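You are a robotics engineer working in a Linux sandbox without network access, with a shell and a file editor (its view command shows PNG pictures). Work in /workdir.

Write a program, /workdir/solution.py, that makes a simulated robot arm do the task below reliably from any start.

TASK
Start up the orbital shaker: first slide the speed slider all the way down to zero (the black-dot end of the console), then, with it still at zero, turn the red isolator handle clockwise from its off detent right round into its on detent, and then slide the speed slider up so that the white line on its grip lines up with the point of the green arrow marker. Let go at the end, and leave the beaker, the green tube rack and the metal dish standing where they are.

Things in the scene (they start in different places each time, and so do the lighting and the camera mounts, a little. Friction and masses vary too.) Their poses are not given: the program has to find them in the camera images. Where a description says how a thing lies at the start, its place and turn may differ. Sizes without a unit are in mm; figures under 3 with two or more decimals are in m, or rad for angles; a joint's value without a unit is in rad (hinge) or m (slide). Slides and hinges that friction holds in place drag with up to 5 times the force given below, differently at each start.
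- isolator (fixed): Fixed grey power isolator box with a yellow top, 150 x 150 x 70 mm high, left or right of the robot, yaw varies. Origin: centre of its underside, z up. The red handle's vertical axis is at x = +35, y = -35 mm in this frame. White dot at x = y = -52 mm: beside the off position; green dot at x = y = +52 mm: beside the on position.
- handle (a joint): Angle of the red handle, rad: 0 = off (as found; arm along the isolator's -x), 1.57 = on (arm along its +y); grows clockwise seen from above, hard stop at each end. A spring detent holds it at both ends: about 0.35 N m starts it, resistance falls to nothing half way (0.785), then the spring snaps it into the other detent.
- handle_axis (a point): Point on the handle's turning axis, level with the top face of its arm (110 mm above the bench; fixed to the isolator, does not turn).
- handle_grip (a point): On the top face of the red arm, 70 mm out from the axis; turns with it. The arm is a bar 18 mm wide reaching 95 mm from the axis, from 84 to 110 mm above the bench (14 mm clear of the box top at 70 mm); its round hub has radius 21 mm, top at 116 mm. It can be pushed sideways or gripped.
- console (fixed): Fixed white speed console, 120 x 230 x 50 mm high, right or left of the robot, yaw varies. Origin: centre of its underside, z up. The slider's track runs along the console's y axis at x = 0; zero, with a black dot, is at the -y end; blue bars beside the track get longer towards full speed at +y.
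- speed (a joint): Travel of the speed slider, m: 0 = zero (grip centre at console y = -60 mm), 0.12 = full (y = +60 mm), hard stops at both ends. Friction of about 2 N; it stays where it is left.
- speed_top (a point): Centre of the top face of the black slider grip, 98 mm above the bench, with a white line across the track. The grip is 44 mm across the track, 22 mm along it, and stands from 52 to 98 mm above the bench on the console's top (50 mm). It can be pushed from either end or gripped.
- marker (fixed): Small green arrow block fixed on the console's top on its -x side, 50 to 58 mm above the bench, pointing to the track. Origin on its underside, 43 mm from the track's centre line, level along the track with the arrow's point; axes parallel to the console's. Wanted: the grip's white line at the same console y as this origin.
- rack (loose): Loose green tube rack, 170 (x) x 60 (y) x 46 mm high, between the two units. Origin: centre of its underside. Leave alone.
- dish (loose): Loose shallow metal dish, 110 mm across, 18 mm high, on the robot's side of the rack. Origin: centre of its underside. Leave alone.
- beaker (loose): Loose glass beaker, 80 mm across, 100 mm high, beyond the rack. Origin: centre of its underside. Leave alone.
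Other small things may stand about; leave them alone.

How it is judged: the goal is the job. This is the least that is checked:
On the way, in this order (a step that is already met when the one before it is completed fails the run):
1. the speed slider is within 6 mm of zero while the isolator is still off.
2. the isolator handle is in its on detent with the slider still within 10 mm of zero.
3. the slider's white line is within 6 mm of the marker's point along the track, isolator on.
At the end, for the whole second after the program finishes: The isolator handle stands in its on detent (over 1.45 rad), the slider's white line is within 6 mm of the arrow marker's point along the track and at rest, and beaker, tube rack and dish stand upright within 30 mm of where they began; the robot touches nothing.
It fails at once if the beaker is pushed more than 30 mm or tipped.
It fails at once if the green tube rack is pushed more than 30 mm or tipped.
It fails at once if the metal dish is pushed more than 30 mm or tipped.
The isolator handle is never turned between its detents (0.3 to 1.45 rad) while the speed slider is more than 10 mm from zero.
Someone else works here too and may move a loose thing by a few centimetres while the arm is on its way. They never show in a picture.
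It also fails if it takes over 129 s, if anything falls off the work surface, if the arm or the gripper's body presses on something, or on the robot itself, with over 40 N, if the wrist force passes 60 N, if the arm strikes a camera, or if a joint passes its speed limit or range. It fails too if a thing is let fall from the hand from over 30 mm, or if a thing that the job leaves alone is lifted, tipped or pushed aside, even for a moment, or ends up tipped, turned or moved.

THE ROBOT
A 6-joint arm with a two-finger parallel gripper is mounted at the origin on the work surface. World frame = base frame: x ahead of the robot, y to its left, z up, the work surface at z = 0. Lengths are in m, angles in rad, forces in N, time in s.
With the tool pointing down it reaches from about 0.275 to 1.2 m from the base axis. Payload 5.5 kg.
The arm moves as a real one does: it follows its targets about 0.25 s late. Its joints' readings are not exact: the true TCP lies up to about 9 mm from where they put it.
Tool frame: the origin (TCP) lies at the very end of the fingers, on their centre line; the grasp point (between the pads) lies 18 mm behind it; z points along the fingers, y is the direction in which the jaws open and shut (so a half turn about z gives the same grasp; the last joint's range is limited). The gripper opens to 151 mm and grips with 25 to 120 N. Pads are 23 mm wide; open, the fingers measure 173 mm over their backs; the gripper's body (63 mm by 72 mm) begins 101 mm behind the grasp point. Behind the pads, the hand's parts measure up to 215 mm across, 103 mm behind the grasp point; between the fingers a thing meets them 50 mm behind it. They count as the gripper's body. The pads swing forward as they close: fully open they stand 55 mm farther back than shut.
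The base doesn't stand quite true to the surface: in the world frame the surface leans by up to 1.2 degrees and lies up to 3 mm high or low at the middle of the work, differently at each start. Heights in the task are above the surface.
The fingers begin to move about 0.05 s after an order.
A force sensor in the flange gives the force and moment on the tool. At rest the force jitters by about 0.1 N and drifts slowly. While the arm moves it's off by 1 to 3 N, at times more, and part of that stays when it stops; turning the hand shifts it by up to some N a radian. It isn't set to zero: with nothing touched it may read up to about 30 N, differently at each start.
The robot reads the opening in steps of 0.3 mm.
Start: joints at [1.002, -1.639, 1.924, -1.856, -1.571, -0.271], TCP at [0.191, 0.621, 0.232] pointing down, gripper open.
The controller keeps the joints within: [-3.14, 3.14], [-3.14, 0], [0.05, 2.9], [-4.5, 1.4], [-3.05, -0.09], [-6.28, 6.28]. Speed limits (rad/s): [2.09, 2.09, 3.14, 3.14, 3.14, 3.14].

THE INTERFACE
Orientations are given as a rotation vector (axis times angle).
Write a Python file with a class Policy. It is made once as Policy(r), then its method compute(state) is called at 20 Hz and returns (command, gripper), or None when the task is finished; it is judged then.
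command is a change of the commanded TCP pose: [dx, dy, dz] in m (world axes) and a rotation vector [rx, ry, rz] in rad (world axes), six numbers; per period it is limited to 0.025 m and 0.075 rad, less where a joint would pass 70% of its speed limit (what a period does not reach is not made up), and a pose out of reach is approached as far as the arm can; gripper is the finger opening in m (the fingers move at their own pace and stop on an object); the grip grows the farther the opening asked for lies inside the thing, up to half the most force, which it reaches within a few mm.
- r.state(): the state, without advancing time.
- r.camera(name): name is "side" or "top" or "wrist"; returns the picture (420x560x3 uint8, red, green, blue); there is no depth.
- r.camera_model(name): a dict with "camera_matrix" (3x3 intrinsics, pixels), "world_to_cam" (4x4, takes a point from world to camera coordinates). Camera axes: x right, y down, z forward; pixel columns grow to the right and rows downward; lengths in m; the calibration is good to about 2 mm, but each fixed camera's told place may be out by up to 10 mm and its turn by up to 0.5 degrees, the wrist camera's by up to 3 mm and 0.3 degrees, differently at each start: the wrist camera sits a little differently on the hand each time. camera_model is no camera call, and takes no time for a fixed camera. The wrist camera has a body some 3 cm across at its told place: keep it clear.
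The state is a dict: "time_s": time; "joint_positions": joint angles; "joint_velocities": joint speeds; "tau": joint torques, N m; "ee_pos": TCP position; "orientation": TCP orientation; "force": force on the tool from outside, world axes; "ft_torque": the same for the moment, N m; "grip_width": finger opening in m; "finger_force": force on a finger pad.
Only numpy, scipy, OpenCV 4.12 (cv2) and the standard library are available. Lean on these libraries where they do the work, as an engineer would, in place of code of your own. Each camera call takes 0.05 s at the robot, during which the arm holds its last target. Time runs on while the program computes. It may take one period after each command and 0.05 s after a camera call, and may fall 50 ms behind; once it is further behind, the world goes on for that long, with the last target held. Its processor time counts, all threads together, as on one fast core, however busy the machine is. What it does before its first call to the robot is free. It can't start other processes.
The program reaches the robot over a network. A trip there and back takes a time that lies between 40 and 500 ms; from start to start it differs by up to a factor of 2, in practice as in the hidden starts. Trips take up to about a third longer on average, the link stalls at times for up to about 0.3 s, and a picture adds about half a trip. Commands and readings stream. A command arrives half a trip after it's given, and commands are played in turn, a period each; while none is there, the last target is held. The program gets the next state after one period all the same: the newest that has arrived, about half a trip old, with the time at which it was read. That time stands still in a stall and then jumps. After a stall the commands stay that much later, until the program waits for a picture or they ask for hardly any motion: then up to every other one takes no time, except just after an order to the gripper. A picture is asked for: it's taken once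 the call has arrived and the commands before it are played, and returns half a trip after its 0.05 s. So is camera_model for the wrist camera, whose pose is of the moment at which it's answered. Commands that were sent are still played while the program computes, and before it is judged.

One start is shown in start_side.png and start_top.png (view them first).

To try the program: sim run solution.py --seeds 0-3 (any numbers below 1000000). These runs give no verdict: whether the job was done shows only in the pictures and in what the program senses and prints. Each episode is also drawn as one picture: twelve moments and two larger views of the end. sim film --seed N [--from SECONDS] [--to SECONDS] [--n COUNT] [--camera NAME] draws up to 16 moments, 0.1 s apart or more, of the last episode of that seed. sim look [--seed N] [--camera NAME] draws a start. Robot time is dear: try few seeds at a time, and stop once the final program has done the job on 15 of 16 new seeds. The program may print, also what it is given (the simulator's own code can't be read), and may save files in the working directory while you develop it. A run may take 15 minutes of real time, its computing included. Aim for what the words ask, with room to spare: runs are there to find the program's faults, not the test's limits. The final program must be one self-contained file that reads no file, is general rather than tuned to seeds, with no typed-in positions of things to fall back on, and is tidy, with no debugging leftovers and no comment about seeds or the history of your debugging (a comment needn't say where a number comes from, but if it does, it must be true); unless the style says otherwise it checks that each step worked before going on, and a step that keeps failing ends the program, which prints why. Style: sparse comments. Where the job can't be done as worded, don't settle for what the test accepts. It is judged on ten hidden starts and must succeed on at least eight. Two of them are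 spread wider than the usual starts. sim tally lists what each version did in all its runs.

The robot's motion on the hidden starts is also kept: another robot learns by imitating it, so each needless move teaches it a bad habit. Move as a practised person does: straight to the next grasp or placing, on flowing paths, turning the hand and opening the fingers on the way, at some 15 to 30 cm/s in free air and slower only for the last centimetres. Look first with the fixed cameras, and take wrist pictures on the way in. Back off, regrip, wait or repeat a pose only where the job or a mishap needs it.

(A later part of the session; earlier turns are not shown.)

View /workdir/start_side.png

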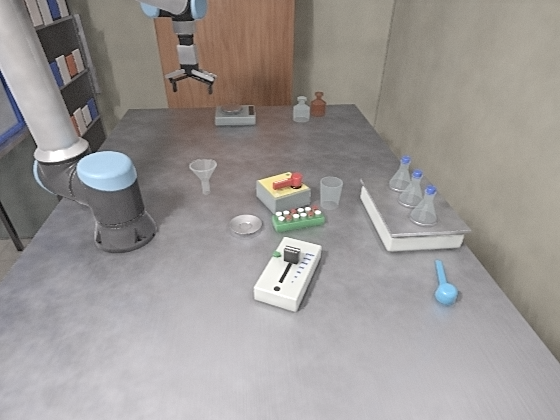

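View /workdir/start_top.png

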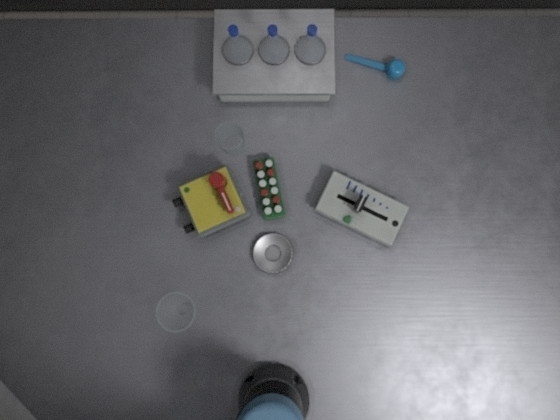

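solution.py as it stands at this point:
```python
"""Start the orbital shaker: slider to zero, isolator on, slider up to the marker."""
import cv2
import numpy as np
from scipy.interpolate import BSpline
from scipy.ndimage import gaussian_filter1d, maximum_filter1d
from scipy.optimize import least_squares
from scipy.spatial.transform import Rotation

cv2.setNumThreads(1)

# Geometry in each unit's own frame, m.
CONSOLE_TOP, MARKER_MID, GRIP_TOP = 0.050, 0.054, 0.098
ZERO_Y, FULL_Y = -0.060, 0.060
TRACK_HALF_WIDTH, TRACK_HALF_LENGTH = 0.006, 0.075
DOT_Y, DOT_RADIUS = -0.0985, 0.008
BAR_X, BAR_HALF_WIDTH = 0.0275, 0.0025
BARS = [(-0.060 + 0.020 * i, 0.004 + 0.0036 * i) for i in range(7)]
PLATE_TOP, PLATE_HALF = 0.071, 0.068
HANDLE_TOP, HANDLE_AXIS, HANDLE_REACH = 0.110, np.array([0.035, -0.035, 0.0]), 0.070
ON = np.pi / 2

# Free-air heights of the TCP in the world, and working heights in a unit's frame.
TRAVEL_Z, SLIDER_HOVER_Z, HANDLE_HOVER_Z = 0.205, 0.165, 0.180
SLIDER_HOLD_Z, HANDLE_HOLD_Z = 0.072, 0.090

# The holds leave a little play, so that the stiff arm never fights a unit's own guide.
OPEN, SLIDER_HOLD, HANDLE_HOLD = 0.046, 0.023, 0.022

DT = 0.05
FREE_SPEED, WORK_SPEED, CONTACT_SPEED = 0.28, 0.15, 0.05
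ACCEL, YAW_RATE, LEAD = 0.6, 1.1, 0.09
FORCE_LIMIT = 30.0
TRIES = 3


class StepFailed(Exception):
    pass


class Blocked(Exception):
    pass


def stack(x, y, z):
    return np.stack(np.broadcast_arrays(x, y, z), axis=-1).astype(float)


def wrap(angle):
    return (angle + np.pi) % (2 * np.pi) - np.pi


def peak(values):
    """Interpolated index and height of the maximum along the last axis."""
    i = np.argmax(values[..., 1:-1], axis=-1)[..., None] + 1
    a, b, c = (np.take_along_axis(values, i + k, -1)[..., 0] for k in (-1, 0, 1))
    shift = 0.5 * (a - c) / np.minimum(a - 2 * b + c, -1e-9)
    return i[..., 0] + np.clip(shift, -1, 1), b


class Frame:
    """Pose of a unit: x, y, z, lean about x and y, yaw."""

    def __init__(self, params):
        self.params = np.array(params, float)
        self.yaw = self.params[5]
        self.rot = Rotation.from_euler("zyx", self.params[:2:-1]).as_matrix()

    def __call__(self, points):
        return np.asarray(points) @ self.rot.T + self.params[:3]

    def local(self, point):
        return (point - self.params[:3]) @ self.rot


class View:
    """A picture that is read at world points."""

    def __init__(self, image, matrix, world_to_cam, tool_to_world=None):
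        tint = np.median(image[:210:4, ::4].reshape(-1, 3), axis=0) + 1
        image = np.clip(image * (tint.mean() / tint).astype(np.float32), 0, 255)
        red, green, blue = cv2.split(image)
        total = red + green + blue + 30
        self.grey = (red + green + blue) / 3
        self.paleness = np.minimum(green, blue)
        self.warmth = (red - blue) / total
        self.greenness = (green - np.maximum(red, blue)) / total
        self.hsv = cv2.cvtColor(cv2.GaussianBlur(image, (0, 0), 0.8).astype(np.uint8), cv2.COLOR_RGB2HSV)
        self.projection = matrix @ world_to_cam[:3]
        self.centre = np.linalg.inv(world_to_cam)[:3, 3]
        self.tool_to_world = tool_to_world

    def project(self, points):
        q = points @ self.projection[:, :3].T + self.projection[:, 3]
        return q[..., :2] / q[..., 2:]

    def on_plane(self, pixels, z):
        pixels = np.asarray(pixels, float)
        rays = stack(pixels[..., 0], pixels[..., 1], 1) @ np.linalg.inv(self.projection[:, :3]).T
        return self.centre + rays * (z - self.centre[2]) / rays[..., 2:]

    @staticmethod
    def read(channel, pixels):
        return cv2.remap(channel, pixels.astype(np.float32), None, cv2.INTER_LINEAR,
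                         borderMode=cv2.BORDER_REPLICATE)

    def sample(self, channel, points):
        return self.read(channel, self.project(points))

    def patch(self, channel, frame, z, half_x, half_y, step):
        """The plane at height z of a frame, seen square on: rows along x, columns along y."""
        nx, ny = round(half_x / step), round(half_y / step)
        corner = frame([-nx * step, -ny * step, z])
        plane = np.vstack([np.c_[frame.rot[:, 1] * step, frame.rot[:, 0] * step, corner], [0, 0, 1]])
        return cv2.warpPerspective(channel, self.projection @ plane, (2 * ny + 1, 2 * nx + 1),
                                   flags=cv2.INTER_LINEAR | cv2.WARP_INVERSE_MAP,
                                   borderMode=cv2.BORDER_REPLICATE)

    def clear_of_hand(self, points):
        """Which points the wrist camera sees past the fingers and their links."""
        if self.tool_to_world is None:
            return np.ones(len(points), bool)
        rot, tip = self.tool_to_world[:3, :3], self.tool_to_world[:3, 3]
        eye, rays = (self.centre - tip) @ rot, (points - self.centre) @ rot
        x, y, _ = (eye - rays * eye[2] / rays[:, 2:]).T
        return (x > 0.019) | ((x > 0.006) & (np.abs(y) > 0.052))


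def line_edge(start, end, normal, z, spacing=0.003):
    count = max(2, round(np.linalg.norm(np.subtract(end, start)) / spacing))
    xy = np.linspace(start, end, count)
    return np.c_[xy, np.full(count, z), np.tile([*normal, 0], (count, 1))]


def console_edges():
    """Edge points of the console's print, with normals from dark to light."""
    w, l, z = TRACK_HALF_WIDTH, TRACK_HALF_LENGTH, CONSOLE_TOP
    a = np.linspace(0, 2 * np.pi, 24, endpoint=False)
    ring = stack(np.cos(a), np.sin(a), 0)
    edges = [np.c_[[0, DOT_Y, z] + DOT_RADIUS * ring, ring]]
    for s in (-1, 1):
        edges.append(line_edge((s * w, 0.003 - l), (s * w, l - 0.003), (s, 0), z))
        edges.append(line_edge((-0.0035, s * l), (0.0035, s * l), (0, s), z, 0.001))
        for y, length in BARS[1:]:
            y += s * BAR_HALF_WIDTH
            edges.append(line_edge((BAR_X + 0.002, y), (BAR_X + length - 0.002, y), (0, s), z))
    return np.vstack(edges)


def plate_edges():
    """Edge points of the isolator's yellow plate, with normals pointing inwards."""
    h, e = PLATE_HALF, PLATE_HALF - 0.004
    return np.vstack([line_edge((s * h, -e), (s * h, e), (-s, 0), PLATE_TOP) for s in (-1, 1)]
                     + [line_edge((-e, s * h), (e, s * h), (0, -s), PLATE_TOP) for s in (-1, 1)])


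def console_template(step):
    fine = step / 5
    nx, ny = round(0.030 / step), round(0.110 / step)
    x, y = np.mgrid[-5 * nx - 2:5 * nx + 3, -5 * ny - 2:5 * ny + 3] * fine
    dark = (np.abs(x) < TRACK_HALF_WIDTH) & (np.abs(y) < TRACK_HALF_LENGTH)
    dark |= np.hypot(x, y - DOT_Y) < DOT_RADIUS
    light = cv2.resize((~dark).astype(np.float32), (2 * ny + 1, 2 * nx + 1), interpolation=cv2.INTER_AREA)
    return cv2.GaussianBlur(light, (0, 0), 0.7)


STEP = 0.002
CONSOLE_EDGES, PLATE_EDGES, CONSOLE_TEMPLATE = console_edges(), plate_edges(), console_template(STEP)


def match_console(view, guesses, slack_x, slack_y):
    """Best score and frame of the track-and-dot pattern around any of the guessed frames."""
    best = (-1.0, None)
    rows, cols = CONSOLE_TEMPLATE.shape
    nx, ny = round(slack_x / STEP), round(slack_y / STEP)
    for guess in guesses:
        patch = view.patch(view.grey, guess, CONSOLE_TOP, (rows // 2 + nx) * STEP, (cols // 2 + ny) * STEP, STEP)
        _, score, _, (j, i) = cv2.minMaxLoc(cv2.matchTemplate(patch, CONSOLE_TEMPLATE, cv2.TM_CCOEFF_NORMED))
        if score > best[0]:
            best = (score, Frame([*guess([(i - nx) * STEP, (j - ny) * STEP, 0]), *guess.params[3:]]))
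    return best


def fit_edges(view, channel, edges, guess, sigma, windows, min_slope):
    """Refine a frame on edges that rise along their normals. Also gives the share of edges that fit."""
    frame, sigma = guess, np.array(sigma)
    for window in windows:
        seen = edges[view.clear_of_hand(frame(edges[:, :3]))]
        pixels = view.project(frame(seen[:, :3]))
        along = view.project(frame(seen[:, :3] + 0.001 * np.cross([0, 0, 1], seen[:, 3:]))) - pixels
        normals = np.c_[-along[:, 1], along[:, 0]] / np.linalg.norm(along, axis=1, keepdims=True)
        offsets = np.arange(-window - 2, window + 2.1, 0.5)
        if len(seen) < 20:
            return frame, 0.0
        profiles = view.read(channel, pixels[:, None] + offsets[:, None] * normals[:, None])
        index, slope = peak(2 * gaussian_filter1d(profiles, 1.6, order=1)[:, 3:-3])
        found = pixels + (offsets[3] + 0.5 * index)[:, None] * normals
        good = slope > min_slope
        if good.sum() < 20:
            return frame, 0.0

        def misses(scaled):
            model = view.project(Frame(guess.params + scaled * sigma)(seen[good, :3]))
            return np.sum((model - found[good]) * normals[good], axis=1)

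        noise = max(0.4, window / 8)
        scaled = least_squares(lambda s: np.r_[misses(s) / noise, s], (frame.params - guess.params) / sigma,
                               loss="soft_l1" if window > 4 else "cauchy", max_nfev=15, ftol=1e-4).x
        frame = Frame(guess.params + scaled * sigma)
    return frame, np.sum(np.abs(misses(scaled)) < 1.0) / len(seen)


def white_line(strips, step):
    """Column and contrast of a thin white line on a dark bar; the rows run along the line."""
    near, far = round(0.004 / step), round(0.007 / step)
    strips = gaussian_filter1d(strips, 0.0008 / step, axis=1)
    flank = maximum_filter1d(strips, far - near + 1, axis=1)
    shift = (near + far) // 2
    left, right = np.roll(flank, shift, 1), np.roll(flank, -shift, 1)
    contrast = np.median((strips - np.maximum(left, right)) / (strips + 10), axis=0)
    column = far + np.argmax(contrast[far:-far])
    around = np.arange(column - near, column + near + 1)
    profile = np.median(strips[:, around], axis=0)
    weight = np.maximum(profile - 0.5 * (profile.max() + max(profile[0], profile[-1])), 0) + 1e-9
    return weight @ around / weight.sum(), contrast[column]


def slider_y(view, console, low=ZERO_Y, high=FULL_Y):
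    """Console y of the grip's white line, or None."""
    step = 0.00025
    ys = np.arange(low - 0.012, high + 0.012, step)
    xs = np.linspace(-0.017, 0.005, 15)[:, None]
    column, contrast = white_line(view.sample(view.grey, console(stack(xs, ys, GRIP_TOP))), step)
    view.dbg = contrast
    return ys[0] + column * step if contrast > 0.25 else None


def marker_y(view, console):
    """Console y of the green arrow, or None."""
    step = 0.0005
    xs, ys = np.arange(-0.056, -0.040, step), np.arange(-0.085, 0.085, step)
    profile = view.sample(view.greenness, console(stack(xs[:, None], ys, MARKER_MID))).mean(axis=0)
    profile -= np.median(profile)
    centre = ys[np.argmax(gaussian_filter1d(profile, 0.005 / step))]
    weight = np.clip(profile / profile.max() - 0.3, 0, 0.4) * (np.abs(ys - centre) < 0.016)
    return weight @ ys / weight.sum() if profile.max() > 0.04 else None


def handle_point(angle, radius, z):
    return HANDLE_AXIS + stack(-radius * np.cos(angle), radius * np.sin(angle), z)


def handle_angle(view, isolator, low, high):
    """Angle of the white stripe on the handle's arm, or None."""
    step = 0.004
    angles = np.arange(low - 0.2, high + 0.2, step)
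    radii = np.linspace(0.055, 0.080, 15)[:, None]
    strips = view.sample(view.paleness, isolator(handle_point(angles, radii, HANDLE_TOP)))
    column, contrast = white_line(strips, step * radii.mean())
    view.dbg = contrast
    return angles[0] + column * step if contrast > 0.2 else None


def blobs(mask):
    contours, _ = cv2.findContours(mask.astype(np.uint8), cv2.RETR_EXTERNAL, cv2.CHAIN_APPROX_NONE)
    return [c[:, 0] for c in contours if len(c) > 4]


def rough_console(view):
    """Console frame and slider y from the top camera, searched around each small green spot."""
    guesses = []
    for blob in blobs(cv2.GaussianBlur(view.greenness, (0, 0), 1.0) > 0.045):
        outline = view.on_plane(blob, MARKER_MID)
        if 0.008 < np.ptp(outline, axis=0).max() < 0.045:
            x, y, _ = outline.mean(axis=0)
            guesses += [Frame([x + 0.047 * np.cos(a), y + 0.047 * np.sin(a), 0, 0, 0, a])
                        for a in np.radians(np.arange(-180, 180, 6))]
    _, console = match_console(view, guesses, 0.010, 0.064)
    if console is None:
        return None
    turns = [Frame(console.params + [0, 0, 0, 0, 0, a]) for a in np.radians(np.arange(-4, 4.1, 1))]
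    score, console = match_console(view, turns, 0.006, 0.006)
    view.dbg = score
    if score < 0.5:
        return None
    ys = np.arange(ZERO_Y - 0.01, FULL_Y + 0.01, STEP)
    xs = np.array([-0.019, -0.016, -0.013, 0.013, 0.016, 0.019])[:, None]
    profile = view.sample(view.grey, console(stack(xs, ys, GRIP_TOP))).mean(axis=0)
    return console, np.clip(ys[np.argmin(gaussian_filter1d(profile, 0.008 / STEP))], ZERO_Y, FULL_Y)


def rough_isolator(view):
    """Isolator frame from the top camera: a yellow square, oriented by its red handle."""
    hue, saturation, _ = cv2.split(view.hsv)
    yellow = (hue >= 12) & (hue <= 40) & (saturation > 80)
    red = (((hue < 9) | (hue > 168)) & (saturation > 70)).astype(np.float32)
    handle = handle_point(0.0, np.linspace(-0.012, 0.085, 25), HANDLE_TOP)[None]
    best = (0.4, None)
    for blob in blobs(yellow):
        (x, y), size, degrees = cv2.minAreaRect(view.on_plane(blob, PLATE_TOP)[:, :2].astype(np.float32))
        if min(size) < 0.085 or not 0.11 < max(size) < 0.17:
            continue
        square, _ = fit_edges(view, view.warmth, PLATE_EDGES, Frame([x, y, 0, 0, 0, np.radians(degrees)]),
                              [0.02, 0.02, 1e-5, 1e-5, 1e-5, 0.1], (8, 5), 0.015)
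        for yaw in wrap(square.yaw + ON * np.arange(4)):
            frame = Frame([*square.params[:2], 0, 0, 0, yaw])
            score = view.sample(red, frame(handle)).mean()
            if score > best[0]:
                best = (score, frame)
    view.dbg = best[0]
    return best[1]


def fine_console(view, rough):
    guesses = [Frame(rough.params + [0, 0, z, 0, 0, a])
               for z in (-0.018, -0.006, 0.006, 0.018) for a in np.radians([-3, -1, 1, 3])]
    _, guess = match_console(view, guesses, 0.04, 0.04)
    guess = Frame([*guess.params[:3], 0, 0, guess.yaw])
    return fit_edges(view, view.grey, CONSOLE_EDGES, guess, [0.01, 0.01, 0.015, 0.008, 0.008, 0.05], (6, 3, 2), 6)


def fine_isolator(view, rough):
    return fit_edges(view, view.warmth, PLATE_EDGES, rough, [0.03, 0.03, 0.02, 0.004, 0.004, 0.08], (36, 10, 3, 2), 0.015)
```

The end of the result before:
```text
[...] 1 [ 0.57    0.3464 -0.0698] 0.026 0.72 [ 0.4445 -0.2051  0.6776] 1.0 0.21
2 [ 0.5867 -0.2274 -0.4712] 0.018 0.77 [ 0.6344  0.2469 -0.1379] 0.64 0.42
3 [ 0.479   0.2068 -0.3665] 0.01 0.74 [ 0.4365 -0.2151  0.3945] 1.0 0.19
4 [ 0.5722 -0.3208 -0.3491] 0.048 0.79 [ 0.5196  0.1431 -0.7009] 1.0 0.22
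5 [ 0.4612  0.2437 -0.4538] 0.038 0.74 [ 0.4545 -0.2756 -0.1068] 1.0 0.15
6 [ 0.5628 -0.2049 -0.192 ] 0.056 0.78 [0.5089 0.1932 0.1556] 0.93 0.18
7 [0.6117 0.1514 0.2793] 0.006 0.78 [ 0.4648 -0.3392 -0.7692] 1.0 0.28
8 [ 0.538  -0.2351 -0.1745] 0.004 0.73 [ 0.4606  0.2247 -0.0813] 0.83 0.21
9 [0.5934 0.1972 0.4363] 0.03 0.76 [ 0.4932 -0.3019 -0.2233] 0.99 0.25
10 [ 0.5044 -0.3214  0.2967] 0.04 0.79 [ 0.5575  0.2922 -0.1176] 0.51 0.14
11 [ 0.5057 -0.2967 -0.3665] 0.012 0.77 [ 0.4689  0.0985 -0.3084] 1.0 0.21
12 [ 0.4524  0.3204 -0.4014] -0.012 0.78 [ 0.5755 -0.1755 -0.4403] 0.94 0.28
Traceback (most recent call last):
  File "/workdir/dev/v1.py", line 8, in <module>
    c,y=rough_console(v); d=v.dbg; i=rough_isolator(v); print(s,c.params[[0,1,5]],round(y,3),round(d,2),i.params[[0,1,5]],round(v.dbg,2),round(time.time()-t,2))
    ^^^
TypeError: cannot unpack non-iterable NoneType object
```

```bash
cd /workdir; python3 - <<'E'
import sys; sys.path.insert(0,'.')
from solution import *
K=np.array([[436.7969,0,283.9],[0,436.7969,208.0159],[0,0,1]]);T=np.array([[-0.0102,-0.9999,-0.0095,-0.0304],[-0.9908,0.0114,-0.1345,0.5359],[0.1346,0.008,-0.9909,1.1644],[0,0,0,1]])
o=[]
for s in (13,0,27,24):
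    im=cv2.imread(f'data/top/{s}.png');v=View(im[...,::-1].copy(),K,T)
    g=cv2.GaussianBlur(v.greenness,(0,0),1); o.append(np.hstack([im,cv2.cvtColor(np.clip(g*1500+60,0,255).astype(np.uint8),8),cv2.cvtColor(np.clip(v.warmth*700+60,0,255).astype(np.uint8),8)])[100:300])
    print(g[100:300,100:170].max())
cv2.imwrite('m.png',np.vstack(o))
E
```

View /workdir/m.png

```text
0.038451906
0.07773964
-0.002535929
0.00067902764
```

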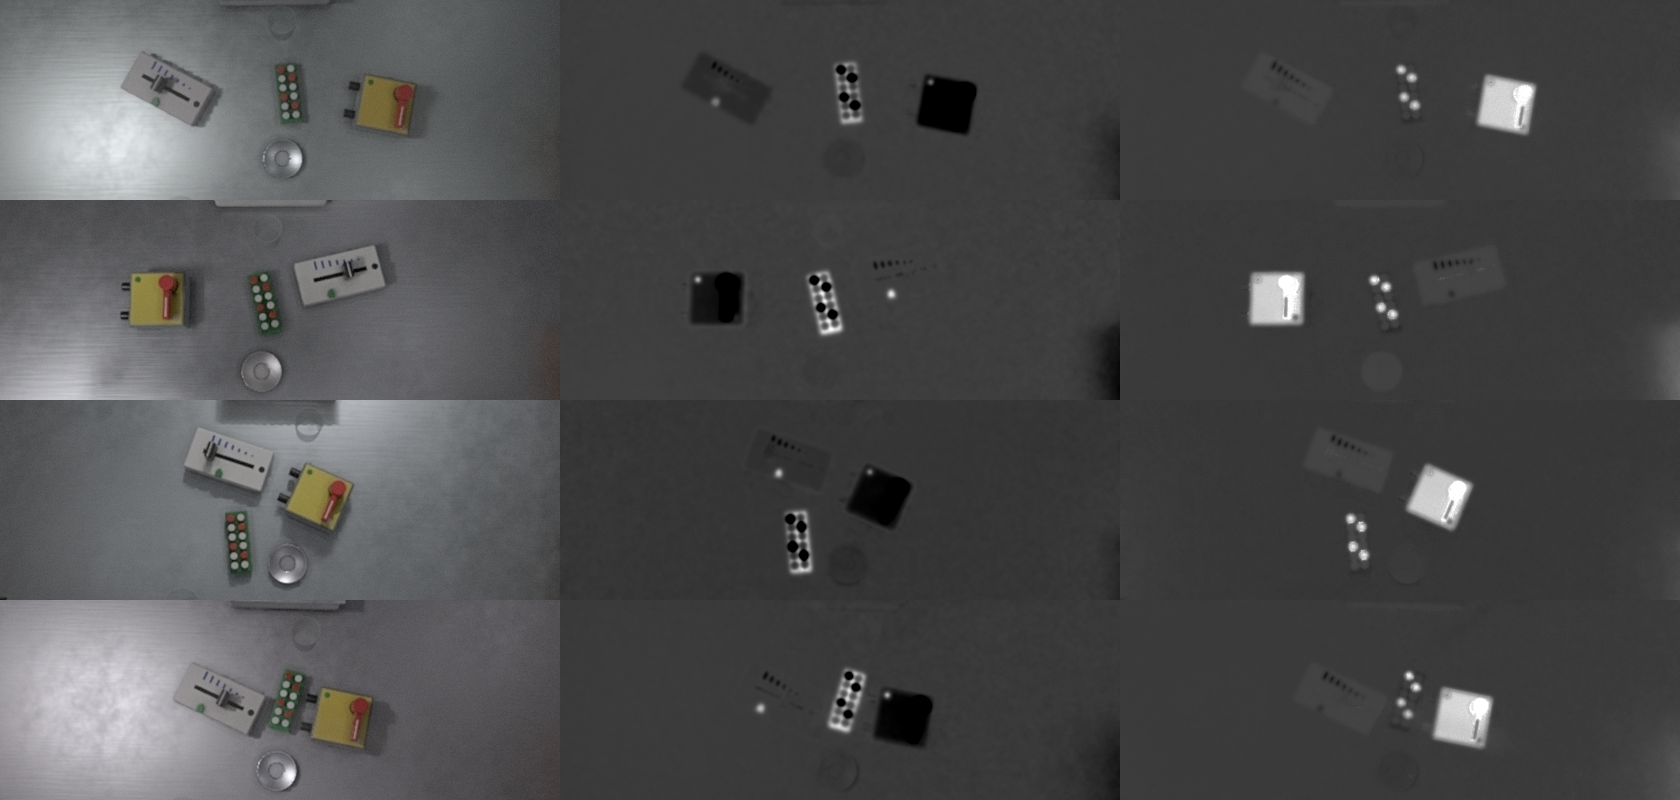

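```bash
cd /workdir; python3 - <<'E'
s=open('solution.py').read()
a=s.index("def rough_console"); b=s.index("    turns = [Frame(console")
s=s[:a]+'''def green_spots(view, count):
    """Pixels of the most distinct small green spots, best first."""
    green = cv2.GaussianBlur(view.greenness, (0, 0), 1.2)
    ring = cv2.circle(np.zeros((15, 15), np.uint8), (7, 7), 7, 1)
    score = green - cv2.dilate(green, ring)
    rows, cols = np.nonzero((score >= cv2.dilate(score, np.ones((9, 9), np.uint8))) & (score > 0))
    return np.c_[cols, rows][np.argsort(-score[rows, cols])[:count]]


def rough_console(view):
    """Console frame and slider y from the top camera, searched around likely arrow markers."""
    score, console = -1.0, None
    for x, y, _ in view.on_plane(green_spots(view, 12), MARKER_MID):
        guesses = [Frame([x + 0.047 * np.cos(a), y + 0.047 * np.sin(a), 0, 0, 0, a])
                   for a in np.radians(np.arange(-180, 180, 6))]
        score, console = max((score, console), match_console(view, guesses, 0.010, 0.064), key=lambda m: m[0])
        if score > 0.65:
            break
    if console is None:
        return None
'''+s[b:]
s=s.replace("self.warmth = (red - blue) / total","self.warmth = red - blue")
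s=s.replace("(8, 5), 0.015)","(8, 5), 3)").replace("(36, 10, 3, 2), 0.015)","(36, 10, 3, 2), 3)")
s=s.replace("""    red = (((hue < 9) | (hue > 168)) & (saturation > 70)).astype(np.float32)
""","""    red = cv2.dilate((((hue < 9) | (hue > 168)) & (saturation > 70)).astype(np.float32), np.ones((5, 5), np.uint8))
""").replace("best = (0.4, None)","best = (0.5, None)")
open('solution.py','w').write(s)
E
rm m.png; python3 dev/v1.py
```

```text
0 [ 0.6255 -0.1897  0.2269] -0.016 0.8 [ 0.5614  0.3054 -0.0041] 1.0 0.05
1 [ 0.5705  0.3472 -0.0698] 0.024 0.72 [ 0.4449 -0.2048  0.6621] 1.0 0.04
2 [ 0.5877 -0.227  -0.4712] 0.014 0.76 [ 0.6349  0.2475 -0.1504] 1.0 0.04
3 [ 0.4784  0.2061 -0.3665] 0.012 0.74 [ 0.4378 -0.2155  0.3839] 1.0 0.04
4 [ 0.5713 -0.3205 -0.3491] 0.048 0.78 [ 0.5189  0.1426 -0.7062] 1.0 0.04
5 [ 0.4603  0.2432 -0.4538] 0.04 0.75 [ 0.4559 -0.2755 -0.0985] 1.0 0.07
6 [ 0.5637 -0.2052 -0.192 ] 0.056 0.78 [0.5075 0.193  0.1588] 1.0 0.04
7 [0.612  0.1514 0.2793] 0.006 0.78 [ 0.4659 -0.3399 -0.7879] 1.0 0.04
8 [ 0.5366 -0.2351 -0.1745] 0.004 0.72 [ 0.4618  0.2239 -0.069 ] 1.0 0.04
9 [0.5926 0.1976 0.4363] 0.03 0.76 [ 0.4935 -0.3014 -0.2229] 1.0 0.04
10 [ 0.503  -0.3211  0.3142] 0.04 0.78 [ 0.5565  0.2903 -0.132 ] 1.0 0.04
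11 [ 0.506  -0.2965 -0.3665] 0.012 0.77 [ 0.4685  0.0984 -0.3046] 1.0 0.04
12 [ 0.4537  0.3203 -0.4014] -0.012 0.78 [ 0.5754 -0.1773 -0.4513] 1.0 0.04
13 [ 0.5951  0.2878 -0.5061] -0.004 0.71 [ 0.5384 -0.308  -0.2106] 1.0 0.07
14 [0.6813 0.268  0.192 ] 0.046 0.77 [ 0.5378 -0.1599  0.1391] 1.0 0.04
15 [ 0.5992 -0.3707 -0.192 ] 0.06 0.68 [ 0.546   0.1409 -0.779 ] 1.0 0.07
16 [0.4555 0.3032 0.3665] 0.024 0.73 [ 0.6026 -0.2364  0.1956] 1.0 0.05
17 [ 0.6492 -0.2442  0.0873] 0.048 0.78 [ 0.6274  0.2115 -0.1125] 1.0 0.04
18 [0.6629 0.1857 0.0524] 0.036 0.8 [ 0.5576 -0.2101 -0.1516] 1.0 0.04
19 [0.4477 0.1771 0.0349] 0.026 0.79 [ 0.5339 -0.1618 -0.4146] 1.0 0.05
20 [0.5969 0.2748 0.4712] -0.006 0.8 [ 0.5233 -0.3017 -0.0092] 1.0 0.04
21 [ 0.5631 -0.2067 -0.384 ] -0.01 0.76 [ 0.4834  0.297  -0.269 ] 1.0 0.04
22 [0.5567 0.0769 0.3316] 0.0 0.78 [ 0.4396 -0.2006 -0.113 ] 1.0 0.04
23 [ 0.6778 -0.1786 -0.3316] 0.022 0.74 [ 0.5863  0.1552 -0.791 ] 1.0 0.04
24 [ 0.5657  0.1428 -0.4538] -0.03 0.74 [ 0.5043 -0.191  -0.2109] 1.0 0.08
25 [ 0.4271 -0.3513  0.3142] 0.048 0.7 [ 0.4249  0.2649 -0.0205] 1.0 0.04
26 [ 0.5435 -0.3322 -0.3665] 0.024 0.76 [0.6082 0.2742 0.4587] 1.0 0.04
27 [ 0.6749  0.1166 -0.3491] 0.036 0.77 [ 0.5614 -0.1313 -0.4311] 1.0 0.04
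28 [ 0.514  -0.2209  0.4363] -0.006 0.72 [ 0.5949  0.1927 -0.5889] 1.0 0.04
29 [ 0.5397 -0.174  -0.1047] 0.042 0.79 [ 0.5311  0.2529 -0.51  ] 1.0 0.04
30 [ 0.5352 -0.2089 -0.3665] 0.016 0.74 [ 0.4761  0.1555 -0.2718] 1.0 0.04
31 [ 0.6152  0.1551 -0.3491] -0.012 0.78 [ 0.5323 -0.2163  0.165 ] 1.0 0.04
32 [0.4803 0.1647 0.192 ] 0.038 0.76 [ 0.5008 -0.2018 -0.3941] 1.0 0.04
33 [0.6611 0.2719 0.0175] -0.006 0.76 [ 0.5806 -0.2076 -0.029 ] 1.0 0.04
34 [ 0.5652 -0.2164  0.3665] 0.002 0.66 [ 0.499   0.2456 -0.1141] 1.0 0.38
35 [0.4463 0.2702 0.4189] -0.002 0.76 [ 0.425  -0.2341  0.7113] 1.0 0.04
36 [ 0.4561 -0.1201  0.3491] 0.054 0.78 [ 0.6438  0.1877 -0.3209] 1.0 0.04
37 [ 0.5137  0.2248 -0.4189] -0.024 0.74 [ 0.5038 -0.3688 -0.1701] 1.0 0.04
38 [ 0.4991 -0.2654 -0.0349] 0.034 0.74 [ 0.5204  0.0916 -0.1843] 1.0 0.04
39 [ 0.5215  0.1629 -0.2793] -0.01 0.79 [ 0.4468 -0.1874  0.1248] 1.0 0.04
c200 [ 0.6263 -0.1936  0.006   0.      0.      0.2094] 0.0 -0.01753413443423124 0.6388987 0.03767079728822582 0.011675357818603516
c150 [ 0.6266 -0.1933  0.0083 -0.0004 -0.0003  0.2192] 1.0 -0.01709430222856323 0.63850564 0.03788668460069116 0.017879009246826172
c125 [ 0.6262 -0.1965  0.0068 -0.1502  0.0003  0.181 ] 0.8777777777777778 -0.02864311379377149 0.630146 0.03248904972253447 0.02068924903869629
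cside [ 0.6316 -0.2088  0.006   0.      0.      0.2094] 0.0 -0.0018423223765710872 0.6150236 0.05155284645101964 0.011556625366210938
c22 [ 0.6267 -0.1942  0.0073 -0.0387  0.0024  0.217 ] 0.8873239436619719 -0.019963076732055614 0.64598686 0.03694509545664563 0.019999027252197266
i200 [ 0.5725  0.3274 -0.0912  0.0004 -0.0006  0.0002] 0.9101123595505618 None 0.00072313775 0.01142120361328125
i145 [ 0.5577  0.3019  0.0147  0.0001 -0.0003 -0.0029] 1.0 -0.005863390499069865 0.5364918 0.009994983673095703
ion [ 0.5555  0.3     0.0153  0.0006 -0.0002 -0.0016] 1.0 None 0.022281485 0.01076054573059082
```

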